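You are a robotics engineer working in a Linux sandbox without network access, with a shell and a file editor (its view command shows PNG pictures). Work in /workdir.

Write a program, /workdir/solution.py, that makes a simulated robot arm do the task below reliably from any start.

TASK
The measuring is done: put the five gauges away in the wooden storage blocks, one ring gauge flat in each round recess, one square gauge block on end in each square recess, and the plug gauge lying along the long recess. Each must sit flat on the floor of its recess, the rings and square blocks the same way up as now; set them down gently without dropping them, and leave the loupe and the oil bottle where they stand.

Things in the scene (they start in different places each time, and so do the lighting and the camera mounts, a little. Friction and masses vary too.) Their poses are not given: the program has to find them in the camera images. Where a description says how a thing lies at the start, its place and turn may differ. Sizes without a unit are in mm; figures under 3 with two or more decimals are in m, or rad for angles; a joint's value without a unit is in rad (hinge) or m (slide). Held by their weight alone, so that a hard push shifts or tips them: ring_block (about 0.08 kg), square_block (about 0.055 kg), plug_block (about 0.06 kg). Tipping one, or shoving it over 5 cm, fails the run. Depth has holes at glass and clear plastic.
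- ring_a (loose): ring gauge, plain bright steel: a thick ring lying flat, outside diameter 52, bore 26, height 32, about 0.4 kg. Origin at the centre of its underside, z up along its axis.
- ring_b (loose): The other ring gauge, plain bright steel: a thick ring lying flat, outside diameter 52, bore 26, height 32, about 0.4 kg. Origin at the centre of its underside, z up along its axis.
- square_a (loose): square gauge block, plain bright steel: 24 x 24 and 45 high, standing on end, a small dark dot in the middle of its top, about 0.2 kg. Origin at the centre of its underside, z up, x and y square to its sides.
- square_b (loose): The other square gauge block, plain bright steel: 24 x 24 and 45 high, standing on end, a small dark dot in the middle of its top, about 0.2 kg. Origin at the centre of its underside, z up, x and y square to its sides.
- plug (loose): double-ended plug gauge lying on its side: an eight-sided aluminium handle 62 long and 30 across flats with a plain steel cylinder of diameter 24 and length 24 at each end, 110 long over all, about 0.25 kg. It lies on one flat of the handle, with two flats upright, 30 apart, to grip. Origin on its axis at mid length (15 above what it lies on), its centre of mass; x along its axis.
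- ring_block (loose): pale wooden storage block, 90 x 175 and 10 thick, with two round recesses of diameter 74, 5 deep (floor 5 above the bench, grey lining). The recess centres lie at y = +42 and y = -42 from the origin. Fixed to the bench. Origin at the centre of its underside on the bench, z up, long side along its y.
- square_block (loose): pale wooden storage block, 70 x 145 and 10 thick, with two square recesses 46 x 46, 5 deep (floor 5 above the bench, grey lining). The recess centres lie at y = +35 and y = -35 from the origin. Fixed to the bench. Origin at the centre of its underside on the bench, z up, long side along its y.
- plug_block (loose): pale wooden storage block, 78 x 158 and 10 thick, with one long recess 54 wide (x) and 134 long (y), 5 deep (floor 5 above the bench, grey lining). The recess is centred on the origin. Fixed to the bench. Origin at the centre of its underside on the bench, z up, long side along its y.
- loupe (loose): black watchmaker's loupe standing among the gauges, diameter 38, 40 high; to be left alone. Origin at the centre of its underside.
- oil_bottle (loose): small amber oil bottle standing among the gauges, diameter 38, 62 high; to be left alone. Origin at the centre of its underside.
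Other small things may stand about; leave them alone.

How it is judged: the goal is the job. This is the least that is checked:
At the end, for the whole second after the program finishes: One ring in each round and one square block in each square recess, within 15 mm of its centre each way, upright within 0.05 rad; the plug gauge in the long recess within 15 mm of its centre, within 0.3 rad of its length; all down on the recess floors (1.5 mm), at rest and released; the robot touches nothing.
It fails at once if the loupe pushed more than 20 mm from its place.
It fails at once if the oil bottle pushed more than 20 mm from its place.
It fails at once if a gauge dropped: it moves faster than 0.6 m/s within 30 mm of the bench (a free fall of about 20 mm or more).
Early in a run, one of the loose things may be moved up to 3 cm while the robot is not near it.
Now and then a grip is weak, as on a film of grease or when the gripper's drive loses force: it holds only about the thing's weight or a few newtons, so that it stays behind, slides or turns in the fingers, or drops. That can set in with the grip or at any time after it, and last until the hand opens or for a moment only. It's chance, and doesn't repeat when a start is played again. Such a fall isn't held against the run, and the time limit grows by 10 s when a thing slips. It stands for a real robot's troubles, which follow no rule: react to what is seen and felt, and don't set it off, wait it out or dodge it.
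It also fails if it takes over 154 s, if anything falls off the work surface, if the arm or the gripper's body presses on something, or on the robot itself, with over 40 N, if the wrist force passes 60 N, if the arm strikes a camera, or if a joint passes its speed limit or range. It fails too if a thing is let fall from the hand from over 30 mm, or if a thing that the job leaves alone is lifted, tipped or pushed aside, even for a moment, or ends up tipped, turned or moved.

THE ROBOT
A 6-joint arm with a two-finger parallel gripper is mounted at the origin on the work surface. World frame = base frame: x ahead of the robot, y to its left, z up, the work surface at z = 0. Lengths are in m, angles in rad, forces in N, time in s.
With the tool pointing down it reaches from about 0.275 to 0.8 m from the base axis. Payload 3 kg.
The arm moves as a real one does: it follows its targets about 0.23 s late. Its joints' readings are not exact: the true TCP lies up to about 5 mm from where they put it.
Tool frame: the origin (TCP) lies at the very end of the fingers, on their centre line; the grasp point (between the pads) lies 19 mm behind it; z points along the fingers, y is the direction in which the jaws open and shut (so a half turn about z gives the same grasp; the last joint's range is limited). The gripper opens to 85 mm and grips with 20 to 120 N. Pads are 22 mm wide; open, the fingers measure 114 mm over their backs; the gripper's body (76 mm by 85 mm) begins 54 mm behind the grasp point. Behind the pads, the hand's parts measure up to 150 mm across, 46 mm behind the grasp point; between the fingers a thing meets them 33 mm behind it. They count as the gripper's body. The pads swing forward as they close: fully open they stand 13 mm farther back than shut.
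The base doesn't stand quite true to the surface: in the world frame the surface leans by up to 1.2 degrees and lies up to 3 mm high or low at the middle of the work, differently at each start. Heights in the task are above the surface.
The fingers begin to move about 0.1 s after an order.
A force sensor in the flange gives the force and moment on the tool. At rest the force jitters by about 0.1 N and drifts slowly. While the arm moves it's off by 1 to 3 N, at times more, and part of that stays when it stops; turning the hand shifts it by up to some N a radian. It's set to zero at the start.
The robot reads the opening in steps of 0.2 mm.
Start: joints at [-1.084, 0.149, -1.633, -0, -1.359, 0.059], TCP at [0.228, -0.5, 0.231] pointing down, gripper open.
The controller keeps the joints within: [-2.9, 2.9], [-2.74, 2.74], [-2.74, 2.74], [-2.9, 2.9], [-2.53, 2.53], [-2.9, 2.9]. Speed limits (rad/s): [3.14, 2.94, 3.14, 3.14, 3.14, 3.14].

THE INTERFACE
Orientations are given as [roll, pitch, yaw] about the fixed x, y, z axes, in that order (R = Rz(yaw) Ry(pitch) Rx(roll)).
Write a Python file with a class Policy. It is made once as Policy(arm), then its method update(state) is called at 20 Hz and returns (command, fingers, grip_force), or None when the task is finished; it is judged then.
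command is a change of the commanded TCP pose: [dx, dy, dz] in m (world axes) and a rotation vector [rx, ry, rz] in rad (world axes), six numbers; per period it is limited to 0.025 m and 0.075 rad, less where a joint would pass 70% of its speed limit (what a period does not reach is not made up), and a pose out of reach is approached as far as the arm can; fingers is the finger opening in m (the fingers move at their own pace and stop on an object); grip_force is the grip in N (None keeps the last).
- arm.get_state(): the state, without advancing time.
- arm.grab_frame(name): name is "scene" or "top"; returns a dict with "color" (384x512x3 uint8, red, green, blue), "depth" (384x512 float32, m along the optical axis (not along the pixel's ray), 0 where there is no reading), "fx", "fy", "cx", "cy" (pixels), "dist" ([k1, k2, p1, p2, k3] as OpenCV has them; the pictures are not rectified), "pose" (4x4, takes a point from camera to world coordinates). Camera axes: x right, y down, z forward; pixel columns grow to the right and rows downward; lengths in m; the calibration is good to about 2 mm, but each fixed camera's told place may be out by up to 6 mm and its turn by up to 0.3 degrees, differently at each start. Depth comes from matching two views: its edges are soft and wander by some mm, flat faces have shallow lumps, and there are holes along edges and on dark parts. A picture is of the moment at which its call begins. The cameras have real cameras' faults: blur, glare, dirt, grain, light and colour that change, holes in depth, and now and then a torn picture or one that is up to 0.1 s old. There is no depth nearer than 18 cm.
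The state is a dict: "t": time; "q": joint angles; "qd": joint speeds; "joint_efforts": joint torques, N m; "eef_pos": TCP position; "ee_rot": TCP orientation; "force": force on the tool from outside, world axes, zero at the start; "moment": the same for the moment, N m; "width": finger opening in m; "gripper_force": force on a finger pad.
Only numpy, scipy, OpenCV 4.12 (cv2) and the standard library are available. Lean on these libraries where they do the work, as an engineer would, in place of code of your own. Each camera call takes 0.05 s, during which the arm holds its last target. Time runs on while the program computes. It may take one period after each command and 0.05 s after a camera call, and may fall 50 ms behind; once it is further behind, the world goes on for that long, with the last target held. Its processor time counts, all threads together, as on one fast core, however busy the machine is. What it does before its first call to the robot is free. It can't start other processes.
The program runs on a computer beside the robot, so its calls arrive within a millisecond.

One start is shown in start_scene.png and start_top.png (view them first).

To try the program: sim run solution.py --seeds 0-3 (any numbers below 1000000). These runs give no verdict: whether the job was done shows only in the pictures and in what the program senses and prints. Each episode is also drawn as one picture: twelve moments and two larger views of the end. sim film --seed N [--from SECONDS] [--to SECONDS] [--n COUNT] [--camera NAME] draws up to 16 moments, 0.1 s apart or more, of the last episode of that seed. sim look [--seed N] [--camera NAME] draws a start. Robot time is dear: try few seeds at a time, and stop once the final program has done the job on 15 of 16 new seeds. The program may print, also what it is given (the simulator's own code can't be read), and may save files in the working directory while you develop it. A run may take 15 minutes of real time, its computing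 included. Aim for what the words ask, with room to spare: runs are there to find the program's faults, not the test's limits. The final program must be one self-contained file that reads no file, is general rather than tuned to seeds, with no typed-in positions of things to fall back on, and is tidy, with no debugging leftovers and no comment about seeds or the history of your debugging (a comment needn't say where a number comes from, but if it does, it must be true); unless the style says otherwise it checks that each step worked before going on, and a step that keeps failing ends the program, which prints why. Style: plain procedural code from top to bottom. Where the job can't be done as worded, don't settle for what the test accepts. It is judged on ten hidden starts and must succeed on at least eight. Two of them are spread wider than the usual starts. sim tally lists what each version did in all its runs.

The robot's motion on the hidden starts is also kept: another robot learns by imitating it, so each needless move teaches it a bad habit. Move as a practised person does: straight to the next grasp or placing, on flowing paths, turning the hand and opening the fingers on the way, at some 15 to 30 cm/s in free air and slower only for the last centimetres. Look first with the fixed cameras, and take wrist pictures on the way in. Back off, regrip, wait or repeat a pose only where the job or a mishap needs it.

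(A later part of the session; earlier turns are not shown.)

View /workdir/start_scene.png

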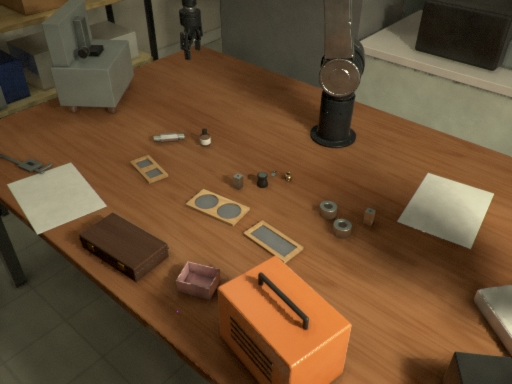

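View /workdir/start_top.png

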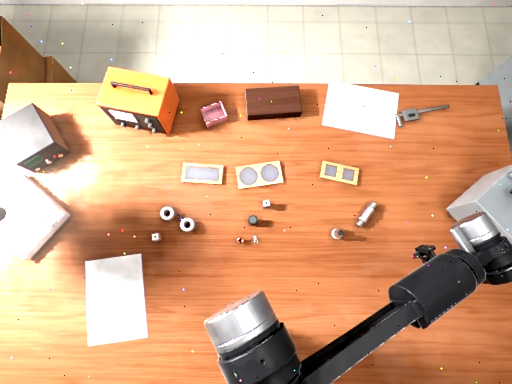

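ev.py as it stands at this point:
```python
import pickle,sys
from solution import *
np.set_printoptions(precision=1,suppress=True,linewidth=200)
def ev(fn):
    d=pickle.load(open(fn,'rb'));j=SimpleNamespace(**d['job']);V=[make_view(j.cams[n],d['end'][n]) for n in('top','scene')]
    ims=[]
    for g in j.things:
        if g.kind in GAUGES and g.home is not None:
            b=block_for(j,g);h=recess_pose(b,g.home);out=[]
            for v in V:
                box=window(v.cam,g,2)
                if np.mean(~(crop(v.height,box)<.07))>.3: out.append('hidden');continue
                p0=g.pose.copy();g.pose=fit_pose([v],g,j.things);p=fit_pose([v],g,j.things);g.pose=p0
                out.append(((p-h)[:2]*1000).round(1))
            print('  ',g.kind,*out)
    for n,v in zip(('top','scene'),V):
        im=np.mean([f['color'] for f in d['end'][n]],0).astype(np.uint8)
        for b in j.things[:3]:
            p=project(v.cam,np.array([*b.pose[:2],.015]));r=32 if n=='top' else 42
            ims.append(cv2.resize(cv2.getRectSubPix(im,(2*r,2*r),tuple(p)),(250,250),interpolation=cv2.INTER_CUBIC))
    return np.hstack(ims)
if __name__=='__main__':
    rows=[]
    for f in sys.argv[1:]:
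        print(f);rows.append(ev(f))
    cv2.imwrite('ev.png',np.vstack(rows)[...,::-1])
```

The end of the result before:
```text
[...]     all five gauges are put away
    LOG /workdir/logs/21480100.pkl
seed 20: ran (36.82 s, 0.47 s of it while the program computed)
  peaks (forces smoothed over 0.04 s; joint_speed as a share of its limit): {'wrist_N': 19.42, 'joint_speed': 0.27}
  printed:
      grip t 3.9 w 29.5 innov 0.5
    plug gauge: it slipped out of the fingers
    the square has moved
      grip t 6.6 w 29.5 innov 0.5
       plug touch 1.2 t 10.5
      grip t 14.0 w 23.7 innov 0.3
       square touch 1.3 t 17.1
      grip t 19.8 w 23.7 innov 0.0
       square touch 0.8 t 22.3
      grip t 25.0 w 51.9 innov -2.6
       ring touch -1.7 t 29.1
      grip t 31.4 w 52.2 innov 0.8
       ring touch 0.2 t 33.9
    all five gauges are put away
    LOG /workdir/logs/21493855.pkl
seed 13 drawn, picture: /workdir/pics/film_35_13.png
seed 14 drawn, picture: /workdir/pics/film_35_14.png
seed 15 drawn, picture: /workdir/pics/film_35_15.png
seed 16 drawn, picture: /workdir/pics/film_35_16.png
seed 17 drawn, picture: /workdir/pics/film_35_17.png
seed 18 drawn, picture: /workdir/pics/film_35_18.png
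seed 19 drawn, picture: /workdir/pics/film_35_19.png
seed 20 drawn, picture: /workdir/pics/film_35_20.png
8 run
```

```bash
cd /workdir; python3 ev.py logs/2*.pkl | tr '\n' ' ' | sed 's/logs/\nlogs/g; s/  */ /g'; echo; sim tally | tail -4; sed -n '/^def progress/,$p' solution.py
```

View /workdir/ev.png

```text

logs/21418190.pkl plug [-0.3 0.1] [-4.6 -1.2] ring [-0.7 0. ] [ 0.8 -1. ] ring hidden [2.3 2.1] square hidden [ 0.3 -0.3] square [-0.5 0.1] [-1.2 -0.8] 
logs/21419064.pkl plug hidden [-9. 3.8] ring [-1.7 0.3] [-0.9 1.2] ring [-2.6 0.6] [-1.8 1.9] square [-4.9 -7.3] [-3.1 -4.6] square [-3.8 0.2] [-3.9 0.7] 
logs/21420011.pkl ring [-2.7 3.7] [-2.3 4. ] ring [-1.3 -4.2] [-0.8 -4.5] plug hidden [-3.2 1.7] square [-0.8 -0.6] [-1.6 -0.8] square hidden [-2.5 -5.8] 
logs/21423617.pkl plug hidden [1.6 1. ] ring [ 2.7 -1.6] [ 3.2 -2.4] ring [ 2.5 -2.1] [ 3.4 -4.1] square [-0.2 1.4] [-1.8 1.6] square [-2.8 0.7] [-2.8 -0.4] 
logs/21476771.pkl plug [-4.5 0.5] [ 0.6 -2.4] ring [ 0.2 -1.3] [ 0.9 -2.5] ring [-0.8 -1.4] [ 0.1 -2. ] square [ 0. -5.2] hidden square [-2.4 -6.3] hidden 
logs/21477810.pkl ring [ 2.7 -1.2] [ 3.1 -1.5] plug [-5. -0.4] [ 1.3 -2.2] ring hidden [0.9 3.1] square [-1.3 0.2] hidden square [-1. 3.5] [-0.7 3.3] 
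logs/21480100.pkl ring [0.1 3.4] [1.6 2.1] plug [1.7 3.2] [3.3 0.8] ring [ 1.5 -1.6] [ 3.4 -3.2] square [ 2. -6.1] [ 1.4 -7.9] square [ 0.3 -2.8] [-0.2 -3. ] 
logs/21493855.pkl plug [-2.5 -2.1] [-0.2 -3.5] ring hidden [-2.2 -0.3] ring hidden [-3.1 2.8] square [-1.4 -1.4] [-2. -4.9] square [-2.5 -0.2] [-2.5 -0.5] 
version 6, topple.py: 1 runs, on seeds 10; peak wrist force 30 N, highest fall 0 mm, largest shift of a thing to be left alone 0 mm
version 7, topple.py: 2 runs, on seeds 11-12; peak wrist force 54 N, highest fall 0 mm, largest shift of a thing to be left alone 0 mm
version 8, dbg.py: 8 runs, on seeds 13-20; peak wrist force 23 N, highest fall 0 mm, largest shift of a thing to be left alone 0 mm
The program as it stands hasn't run.
def progress(stroke, t):
    """The share of a stroke done at time t: eased up to a steady speed and eased down again."""
    def run(u):
        k = np.clip(u / stroke.ramp, 0, 1)
        return stroke.ramp * (k ** 3 - k ** 4 / 2) + np.maximum(u - stroke.ramp, 0)
    return (run(t - stroke.start) - run(t - stroke.start - stroke.span)) / stroke.span


def make_stroke(delta, start, span=None, ramp=RAMP):
    delta = np.array(delta, float)
    if span is None:
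        span = max(np.hypot(*delta[:2]) / SPEED, abs(delta[2]) / LIFT_SPEED, abs(delta[3]) / TURN_SPEED, 0.6 * ramp)
    return SimpleNamespace(delta=delta, start=start, span=span, ramp=ramp, end=start + span + ramp)


def goal_at(job, t, planned=()):
    return job.origin + sum(s.delta * progress(s, t) for s in [*job.strokes, *planned])


def tilt_at(job, t):
    """The hand's lean about the line of its jaws."""
    return sum(s.delta * progress(s, t) for s in job.tilts)


def lean(job, tilt, start):
    """Add a stroke that leans the hand, and return when it ends."""
    delta = tilt - sum(s.delta for s in job.tilts)
    job.tilts.append(make_stroke(delta, start, span=max(abs(delta) / (0.8 * TURN_SPEED), PERIOD)))
    return job.tilts[-1].end


def final_goal(job):
    return job.origin + sum(s.delta for s in job.strokes)


def hand_pose(job):
    """Where the hand is, by its joint readings."""
    state = job.state
    xyz = apply(np.linalg.inv(job.bench), np.asarray(state["eef_pos"]))
    return np.append(xyz, job.yaw + wrap(state["ee_rot"][2] - job.yaw, 2 * np.pi))


def halt(job, pose):
    job.origin, job.strokes = np.array(pose, float), []


def now(job):
    return job.arm.get_state()["t"]


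def step(job):
    """Send one command towards the present goal."""
    t = now(job) + PERIOD
    goal = goal_at(job, t)
    position = apply(job.bench, goal[:3])
    position[:2] *= max(1, (REACH[0] + 0.005) / np.hypot(*position[:2]))
    rotation = Rotation.from_matrix(job.bench[:3, :3]) * Rotation.from_euler("xyz", [np.pi, tilt_at(job, t), goal[3]])
    move, swing = position - job.position, (rotation * job.rotation.inv()).as_rotvec()
    share = 1 / max(1, np.linalg.norm(move) / 0.017, np.linalg.norm(swing) / 0.06)
    job.position = job.position + share * move
    job.rotation = Rotation.from_rotvec(share * swing) * job.rotation
    job.yaw = goal[3]
    if job.state["t"] >= job.finger_time:
        job.opening = job.fingers
    yield share * np.r_[move, swing], job.opening, GRIP


def run_until(job, t, watch=None):
    """Follow the strokes until time t, or until `watch` returns true."""
    while job.state["t"] < t - 0.01:
        if watch and watch():
            return True
        yield from step(job)
    return False


def push_up(job):
    """The rise in upward force on the hand over the last moments, which leaves out the sensor's drift."""
    return job.lifts[-1] - np.median(job.lifts[-12:-2] or job.lifts)


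def plan_transfer(job, target, points, radius, hang, lowest=0.0, rise=0.0):
    """Strokes up, across and down to the target that clear the points.

    `radius` covers the hand and its load, and the load hangs `hang` below the finger tips.
    The hand sets off sideways only above the height `rise`, and crosses no lower than `lowest`.
    """
    t, start = now(job), final_goal(job)
    across = make_stroke((target - start) * [1, 1, 0, 1], 0)
    times = np.arange(0, across.end + PERIOD, PERIOD)
    share = progress(across, times)
    path = start[:2] + share[:, None] * across.delta[:2]
    points = points[np.hypot(*(points[:, :2] - path.mean(0)).T) < distance(start, target) / 2 + 0.15]
    gap = np.hypot(points[:, 0] - path[:, :1], points[:, 1] - path[:, 1:])
    gap -= 0.03 if t < UNSETTLED else 0.0
    beside_fingers = np.where(gap < radius, points[:, 2], 0).max(1, initial=RIM) + hang + 0.016
    beside_body = np.where(gap < 0.09, points[:, 2], 0).max(1, initial=0) - 0.04
    need = np.maximum(beside_fingers, beside_body)
    sweep = np.hypot(*across.delta[:2]) + 0.05 * abs(across.delta[3])
    away = (share * sweep > 0.002) & ((1 - share) * sweep > 0.002)
    need = np.maximum(need, rise * (share * sweep < 0.02))
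    times, need = times[away], need[away]
    level = max(need.max(initial=target[2]) + 0.016, lowest)
    first = make_stroke([0, 0, level - start[2], 0], t, span=across.span if level < start[2] else None)
    down = make_stroke([0, 0, target[2] - level, 0], 0, ramp=1.5 * RAMP)
    waits = np.arange(0, 3, PERIOD)
    wait = next(w for w in waits if (start[2] + first.delta[2] * progress(first, t + w + times) >= need).all())
    lead = next(w for w in waits[::-1] - 1
                if (level + down.delta[2] * progress(down, times - across.end + w) >= need).all())
    across = make_stroke(across.delta, t + wait)
    down = make_stroke(down.delta, max(across.end - min(lead, 0.35 if lowest else 0.6 * down.end), first.end - RAMP), ramp=down.ramp)
    return first, across, down


def last_look(job, strokes, subject, hang):
    """The best time to look at the subject: with the hand close, out of the way and still able to stop."""
    down = strokes[-1]
    early = np.arange(down.start - 0.1, now(job), -0.1)
    late = np.arange(down.start, down.end, PERIOD)
    for t in [*early[:5], *late]:
        hand = goal_at(job, t - LAG, strokes)
        if t >= down.start and goal_at(job, t + 2 * PERIOD, strokes)[2] < subject.shape.height + hang + 0.015:
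            break
        if in_sight(job.cams["scene"], hand, subject):
            return t
    return None


def travel(job, plan, subject, watch, likeness=None, **transfer):
    """Set the hand on its way to the pose that `plan` gives, checking `subject` on the way in.

    The path arches higher if the hand would hide a subject that may have moved. Returns the strokes across and down.
    """
    target = plan()
    for lowest in (0.0, 0.10, 0.125):
        _, across, down = strokes = plan_transfer(job, target, lowest=lowest, **transfer)
        moment = last_look(job, strokes, subject, transfer["hang"]) if subject else down.start
        if moment is not None or subject.settled:
            break
    job.strokes += strokes
    job.finger_time = across.start + RAMP
    if (yield from run_until(job, moment or down.start, watch)):
        return across, down
    moved = glance(job, subject, likeness) if likeness and moment else glance(job)
    if any(distance(t.pose, target) < 0.15 for t in moved):
        job.strokes.pop()
        across = make_stroke((plan() - final_goal(job)) * [1, 1, 0, 1], now(job))
        down = make_stroke(down.delta, max(down.start, across.end - 0.15), ramp=down.ramp)
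        job.strokes += [across, down]
    return across, down


# ---------------------------------------------------------------- handling a gauge

def set_fingers(job, opening):
    job.fingers, job.finger_time = opening, 0.0


def check_bump(job):
    if push_up(job) > 7:
        raise Mishap("the fingers bumped into something")


def reach_for(job, gauge, berth, likeness=ALIKE):
    """Bring the open fingers down on both sides of the gauge."""
    def plan():
        grasp = plan_grasp(job, gauge, berth, final_goal(job)[3])
        job.fingers = grasp.opening
        return grasp.hand

    _, down = yield from travel(job, plan, gauge, None, likeness, points=obstacles(job),
                                radius=GAUGES[gauge.kind].width / 2 + 0.045, hang=0.0)
    yield from run_until(job, down.start + LAG)
    yield from run_until(job, down.end + 0.1, lambda: check_bump(job))


def grip(job, gauge):
    """Close on the gauge and return where its origin lies in the hand.

    The finger that touches first tells how far off centre the hand stood.
    """
    width = GAUGES[gauge.kind].width
    along, jaws = turn(final_goal(job)[3]).T[:2]
    deadline = now(job) + 1.5
    twists, widths = [], []
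    while job.state["gripper_force"] < 0.5 * GRIP or not widths or abs(job.state["width"] - widths[-1]) > 0.0005:
        if job.state["width"] < width - 0.006:
            raise Mishap("the fingers closed on nothing")
        if job.state["t"] > deadline:
            raise LeftBehind("the grip is weak")
        twists.append(job.state["moment"] @ along)
        widths.append(job.state["width"])
        set_fingers(job, job.fingers - CLOSE_STEP if job.fingers > width - CLOSE_STEP else 0.0)
        yield from step(job)
    set_fingers(job, 0.0)
    if abs(job.state["width"] - width) > 0.004:
        raise Mishap("it is not square in the fingers")
    twists = np.array(twists) - np.median(twists[:5])
    first = next((i for i in range(4, len(widths)) if abs(twists[i]) > 0.06 and widths[i] > width + 0.001), None)
    aside = 0.0 if first is None else -np.sign(twists[first]) * ((widths[first] + widths[first - 1]) / 2 - width) / 2
    job.held, hand = gauge, hand_pose(job)
    learn_offset(job, hand, jaws[:2], jaws[:2] @ (gauge.pose[:2] - hand[:2]) - aside)
    ahead = along[:2] @ (gauge.pose[:2] - hand[:2] - offset_at(job, hand))
    return np.array([ahead, 0, gauge.base - hand[2]])


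def check_hold(job, gauge):
    if job.state["width"] < GAUGES[gauge.kind].width - 0.012:
        hand = hand_pose(job)
        if distance(hand, gauge.pose) < 0.06:
            raise LeftBehind("it slipped out of the fingers")
        gauge.pose[:2] = hand[:2]
        raise Mishap("it fell out of the fingers")


def feel_for_floor(job, gauge, floor, start, pace=1.0):
    """Lower the gauge ever more slowly until it touches; `floor` is the hand's height at which it should.

    Returns how far above that it touched.
    """
    drop = final_goal(job)[2] - floor - 0.005
    lower = make_stroke([0, 0, -drop, 0], start, span=drop / (pace * LOWERING), ramp=0.2)
    creep = make_stroke([0, 0, -0.018, 0], lower.end - 0.2, span=0.018 / (pace * CREEP), ramp=0.2)
    job.strokes += [lower, creep]
    if not (yield from run_until(job, creep.end + LAG, lambda: check_hold(job, gauge) or push_up(job) > 4)):
        raise Mishap("it did not touch down")
    hand = hand_pose(job)
    halt(job, hand)
    return hand[2] - floor


def carry(job, gauge, berth, hold):
    """Carry the gauge to the berth and lower it until it touches. Returns how far above the floor that was."""
    width, pinch, start = job.state["width"], job.state["gripper_force"], hand_pose(job)
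    gauge.heading = berth.pose()[:2] - gauge.pose[:2]

    def plan():
        return plan_place(job, gauge, berth, hold, final_goal(job)[3]) + [0, 0, HOVER, 0]

    def has_slid():
        check_hold(job, gauge)
        return abs(job.state["width"] - width) > 0.00035 or abs(job.state["gripper_force"] - pinch) > 5

    # A gauge that stays behind is not dragged over if the tips are above it before the hand sets off.
    across, down = yield from travel(job, plan, berth.block, lambda: check_hold(job, gauge),
                                     points=obstacles(job, gauge), radius=gauge.shape.radius + 0.025,
                                     hang=-hold[2], rise=gauge.base + gauge.shape.height)
    floor = final_goal(job)[2] - HOVER
    pace = 1.0 if berth.block else 0.45                        # the bare bench is stiffer to touch than a block
    if (yield from run_until(job, down.end - 0.35, has_slid)):
        print(f"{gauge.kind} gauge: it has slid in the fingers")
        job.strokes.pop()
        slack = gauge.shape.height + hold[2] - 0.01            # how much lower it may hang now
        down = make_stroke([0, 0, min(down.delta[2] + slack, 0), 0], max(across.end - 0.3, now(job)), ramp=down.ramp)
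        job.strokes.append(down)
        pace *= 0.7
        yield from run_until(job, down.end - 0.35, lambda: check_hold(job, gauge))
    above_floor = yield from feel_for_floor(job, gauge, floor, down.end - 0.35, pace)
    gauge.pose = np.append(berth.pose()[:2], gauge.pose[2] + final_goal(job)[3] - start[3])
    gauge.base, gauge.memory = berth.floor, None
    return above_floor


def release(job):
    job.held = None
    set_fingers(job, job.state["width"] + 2 * RELEASE_PLAY)
    yield from step(job)
    glance(job)
    if not (yield from run_until(job, now(job) + 1.0, lambda: job.state["width"] > job.fingers - 1.6 * RELEASE_PLAY)):
        raise Failure("the fingers do not open")


def move_gauge(job, gauge, berth, likeness=ALIKE):
    yield from reach_for(job, gauge, berth, likeness)
    hold = yield from grip(job, gauge)
    above_floor = yield from carry(job, gauge, berth, hold)
    yield from release(job)
    if not -0.005 < above_floor < 0.0035:
        raise Mishap("it did not touch down at the height of the floor")


def turn_over(job, gauge):
    """Turn a square block a quarter turn, so that the end its x axis points to comes on top."""
    lying = gauge.kind == "fallen square"
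    before, after = (0.014, 0.0245) if lying else (0.0245, 0.014)       # the tips' height, a little above its centre
    yaw = yaw_choices(gauge.pose[2], 2 * np.pi, gauge.pose)[0]
    target = np.array([*gauge.pose[:2] - offset_at(job, gauge.pose), before, yaw])
    first, across, down = plan_transfer(job, target, obstacles(job), 0.1, 0.0, lowest=0.075)
    down = make_stroke(down.delta, max(lean(job, TILT, max(first.end, across.end - 1.0)), across.end) - 0.2, ramp=down.ramp)
    job.strokes += [first, across, down]
    job.fingers, job.finger_time = GAUGES[gauge.kind].width + 0.03, first.end
    yield from run_until(job, down.start + LAG)
    yield from run_until(job, down.end + 0.1, lambda: check_bump(job))
    yield from grip(job, gauge)
    up = make_stroke([0, 0, 0.045 - before, 0], now(job))
    job.strokes.append(up)
    yield from run_until(job, lean(job, -TILT, up.end - 0.2) - 0.1, lambda: check_hold(job, gauge))
    yield from feel_for_floor(job, gauge, after, now(job), 0.7)
    become(gauge, "square" if lying else "fallen square")
    gauge.memory = None
    yield from release(job)


def stand_up(job, gauge):
    """Stand a square block that has toppled on the end without the dot."""
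    if gauge.inverted:
        gauge.pose[2] = yaw_choices(gauge.pose[2], np.pi / 2, gauge.pose).max()
    elif turn(gauge.pose[2])[:2, 0] @ gauge.heading < 0:         # its top most likely fell the way it was going
        gauge.pose[2] += np.pi
    if gauge.base or not room_to_turn_over(obstacles(job, gauge), gauge.pose):
        berth = bench_berth(job, gauge)
        yield from move_gauge(job, gauge, berth)
        if gauge.inverted:
            gauge.pose[2] = berth.pose()[2]
    if gauge.inverted:
        yield from turn_over(job, gauge)
    yield from turn_over(job, gauge)


def look_again(job, gauge):
    """Swing the hand aside, and find the gauge and any put away near it."""
    hand = hand_pose(job)
    bearing = np.arctan2(gauge.pose[1], gauge.pose[0])
    bearing += 0.6 if bearing < -0.45 else -0.6
    radius = np.clip(distance(hand, (0, 0)), 0.35, 0.5)
    target = np.array([radius * np.cos(bearing), radius * np.sin(bearing), 0.11,
                       bearing + np.clip(hand[3] - bearing, -2, 2)])
    first, across, _ = plan_transfer(job, target, obstacles(job), 0.1, 0.0)
    job.strokes += [first, across]
    upright = lean(job, 0.0, across.start)
    yield from run_until(job, max(first.end, across.end, upright))
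    views = [make_view(job.cams[name], [job.arm.grab_frame(name) for _ in range(count)])
             for name, count in (("scene", 3), ("top", 6))][::-1]
    find_again(job, views, gauge)
    for other in [t for t in job.things if t is not gauge and t.kind in GAUGES and distance(t.pose, gauge.pose) < 0.08]:
        find_again(job, views, other)


# ---------------------------------------------------------------- the job

def put_away(job, gauge, number):
    """Put the gauge in its recess, starting again after each mishap."""
    likeness = ALIKE
    for _ in range(TRIES):
        try:
            if gauge.inverted or gauge.kind == "fallen square":
                yield from stand_up(job, gauge)
            else:
                yield from move_gauge(job, gauge, recess_berth(job, gauge, number), likeness)
                gauge.home = number
                return
        except Mishap as mishap:
            print(f"{gauge.kind} gauge: {mishap}")
            halt(job, hand_pose(job))
            job.held = None
            set_fingers(job, max(job.state["width"], GAUGES[gauge.kind].width + 2 * RELEASE_PLAY))
            if isinstance(mishap, LeftBehind) and gauge.memory and abs(tilt_at(job, now(job))) < 0.01:
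                likeness, gauge.settled = UNCHANGED, False
                yield from step(job)
                continue
        yield from look_again(job, gauge)
        likeness = ALIKE
        if gauge.home is not None:
            return
    raise Failure(f"the {gauge.kind} gauge is not in its recess after {TRIES} tries")


def first_look(job):
    """Survey the bench; if something is not to be seen, swing the arm further aside and try again."""
    state = job.state
    job.position, job.rotation = np.array(state["eef_pos"]), Rotation.from_euler("xyz", state["ee_rot"])
    job.yaw = state["ee_rot"][2]
    try:
        survey(job)
    except Failure as failure:
        print(f"{failure}; looking again")
        job.bench = np.eye(4)
        hand = hand_pose(job)
        halt(job, hand)
        swing = 0.35 * np.sign(hand[1])
        job.strokes.append(make_stroke([*(turn(swing) @ hand[:3] * [0.85, 0.85, 1] - hand[:3]), swing], now(job)))
        yield from run_until(job, job.strokes[-1].end + LAG)
        survey(job)
    job.state = job.arm.get_state()
    halt(job, hand_pose(job))


def do_job(job):
    yield from first_look(job)
    gauges = [t for t in job.things if t.kind in GAUGES]
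    for _ in range(TRIES):
        while any(g.home is None for g in gauges):
            yield from put_away(job, *choose_next(job))
        job.strokes.append(make_stroke([0, 0, max(0.12 - final_goal(job)[2], 0), 0], now(job)))
        yield from run_until(job, job.strokes[-1].end)
        view = make_view(job.cams["scene"], [job.arm.grab_frame("scene") for _ in range(3)])
        for gauge in [g for g in gauges if seems_gone(view, g)]:
            print(f"{gauge.kind} gauge: it is not seen in its recess")
            yield from look_again(job, gauge)
        if all(g.home is not None for g in gauges):
            print("all five gauges are put away")
            return
    raise Failure("the gauges do not stay in their recesses")


class Policy:
    def __init__(self, arm):
        self.job = SimpleNamespace(arm=arm, cams={}, lifts=[], tilts=[], fingers=0.085, opening=0.085, finger_time=0.0,
                                   held=None, offset=np.zeros(4), doubt=0.004 ** 2 * np.eye(4))
        self.steps = do_job(self.job)

    def update(self, state):
        self.job.state = state
        self.job.lifts.append(state["force"][2])
        try:
            return next(self.steps, None)
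        except Failure as failure:
            print("stopped:", failure)
            return None
```

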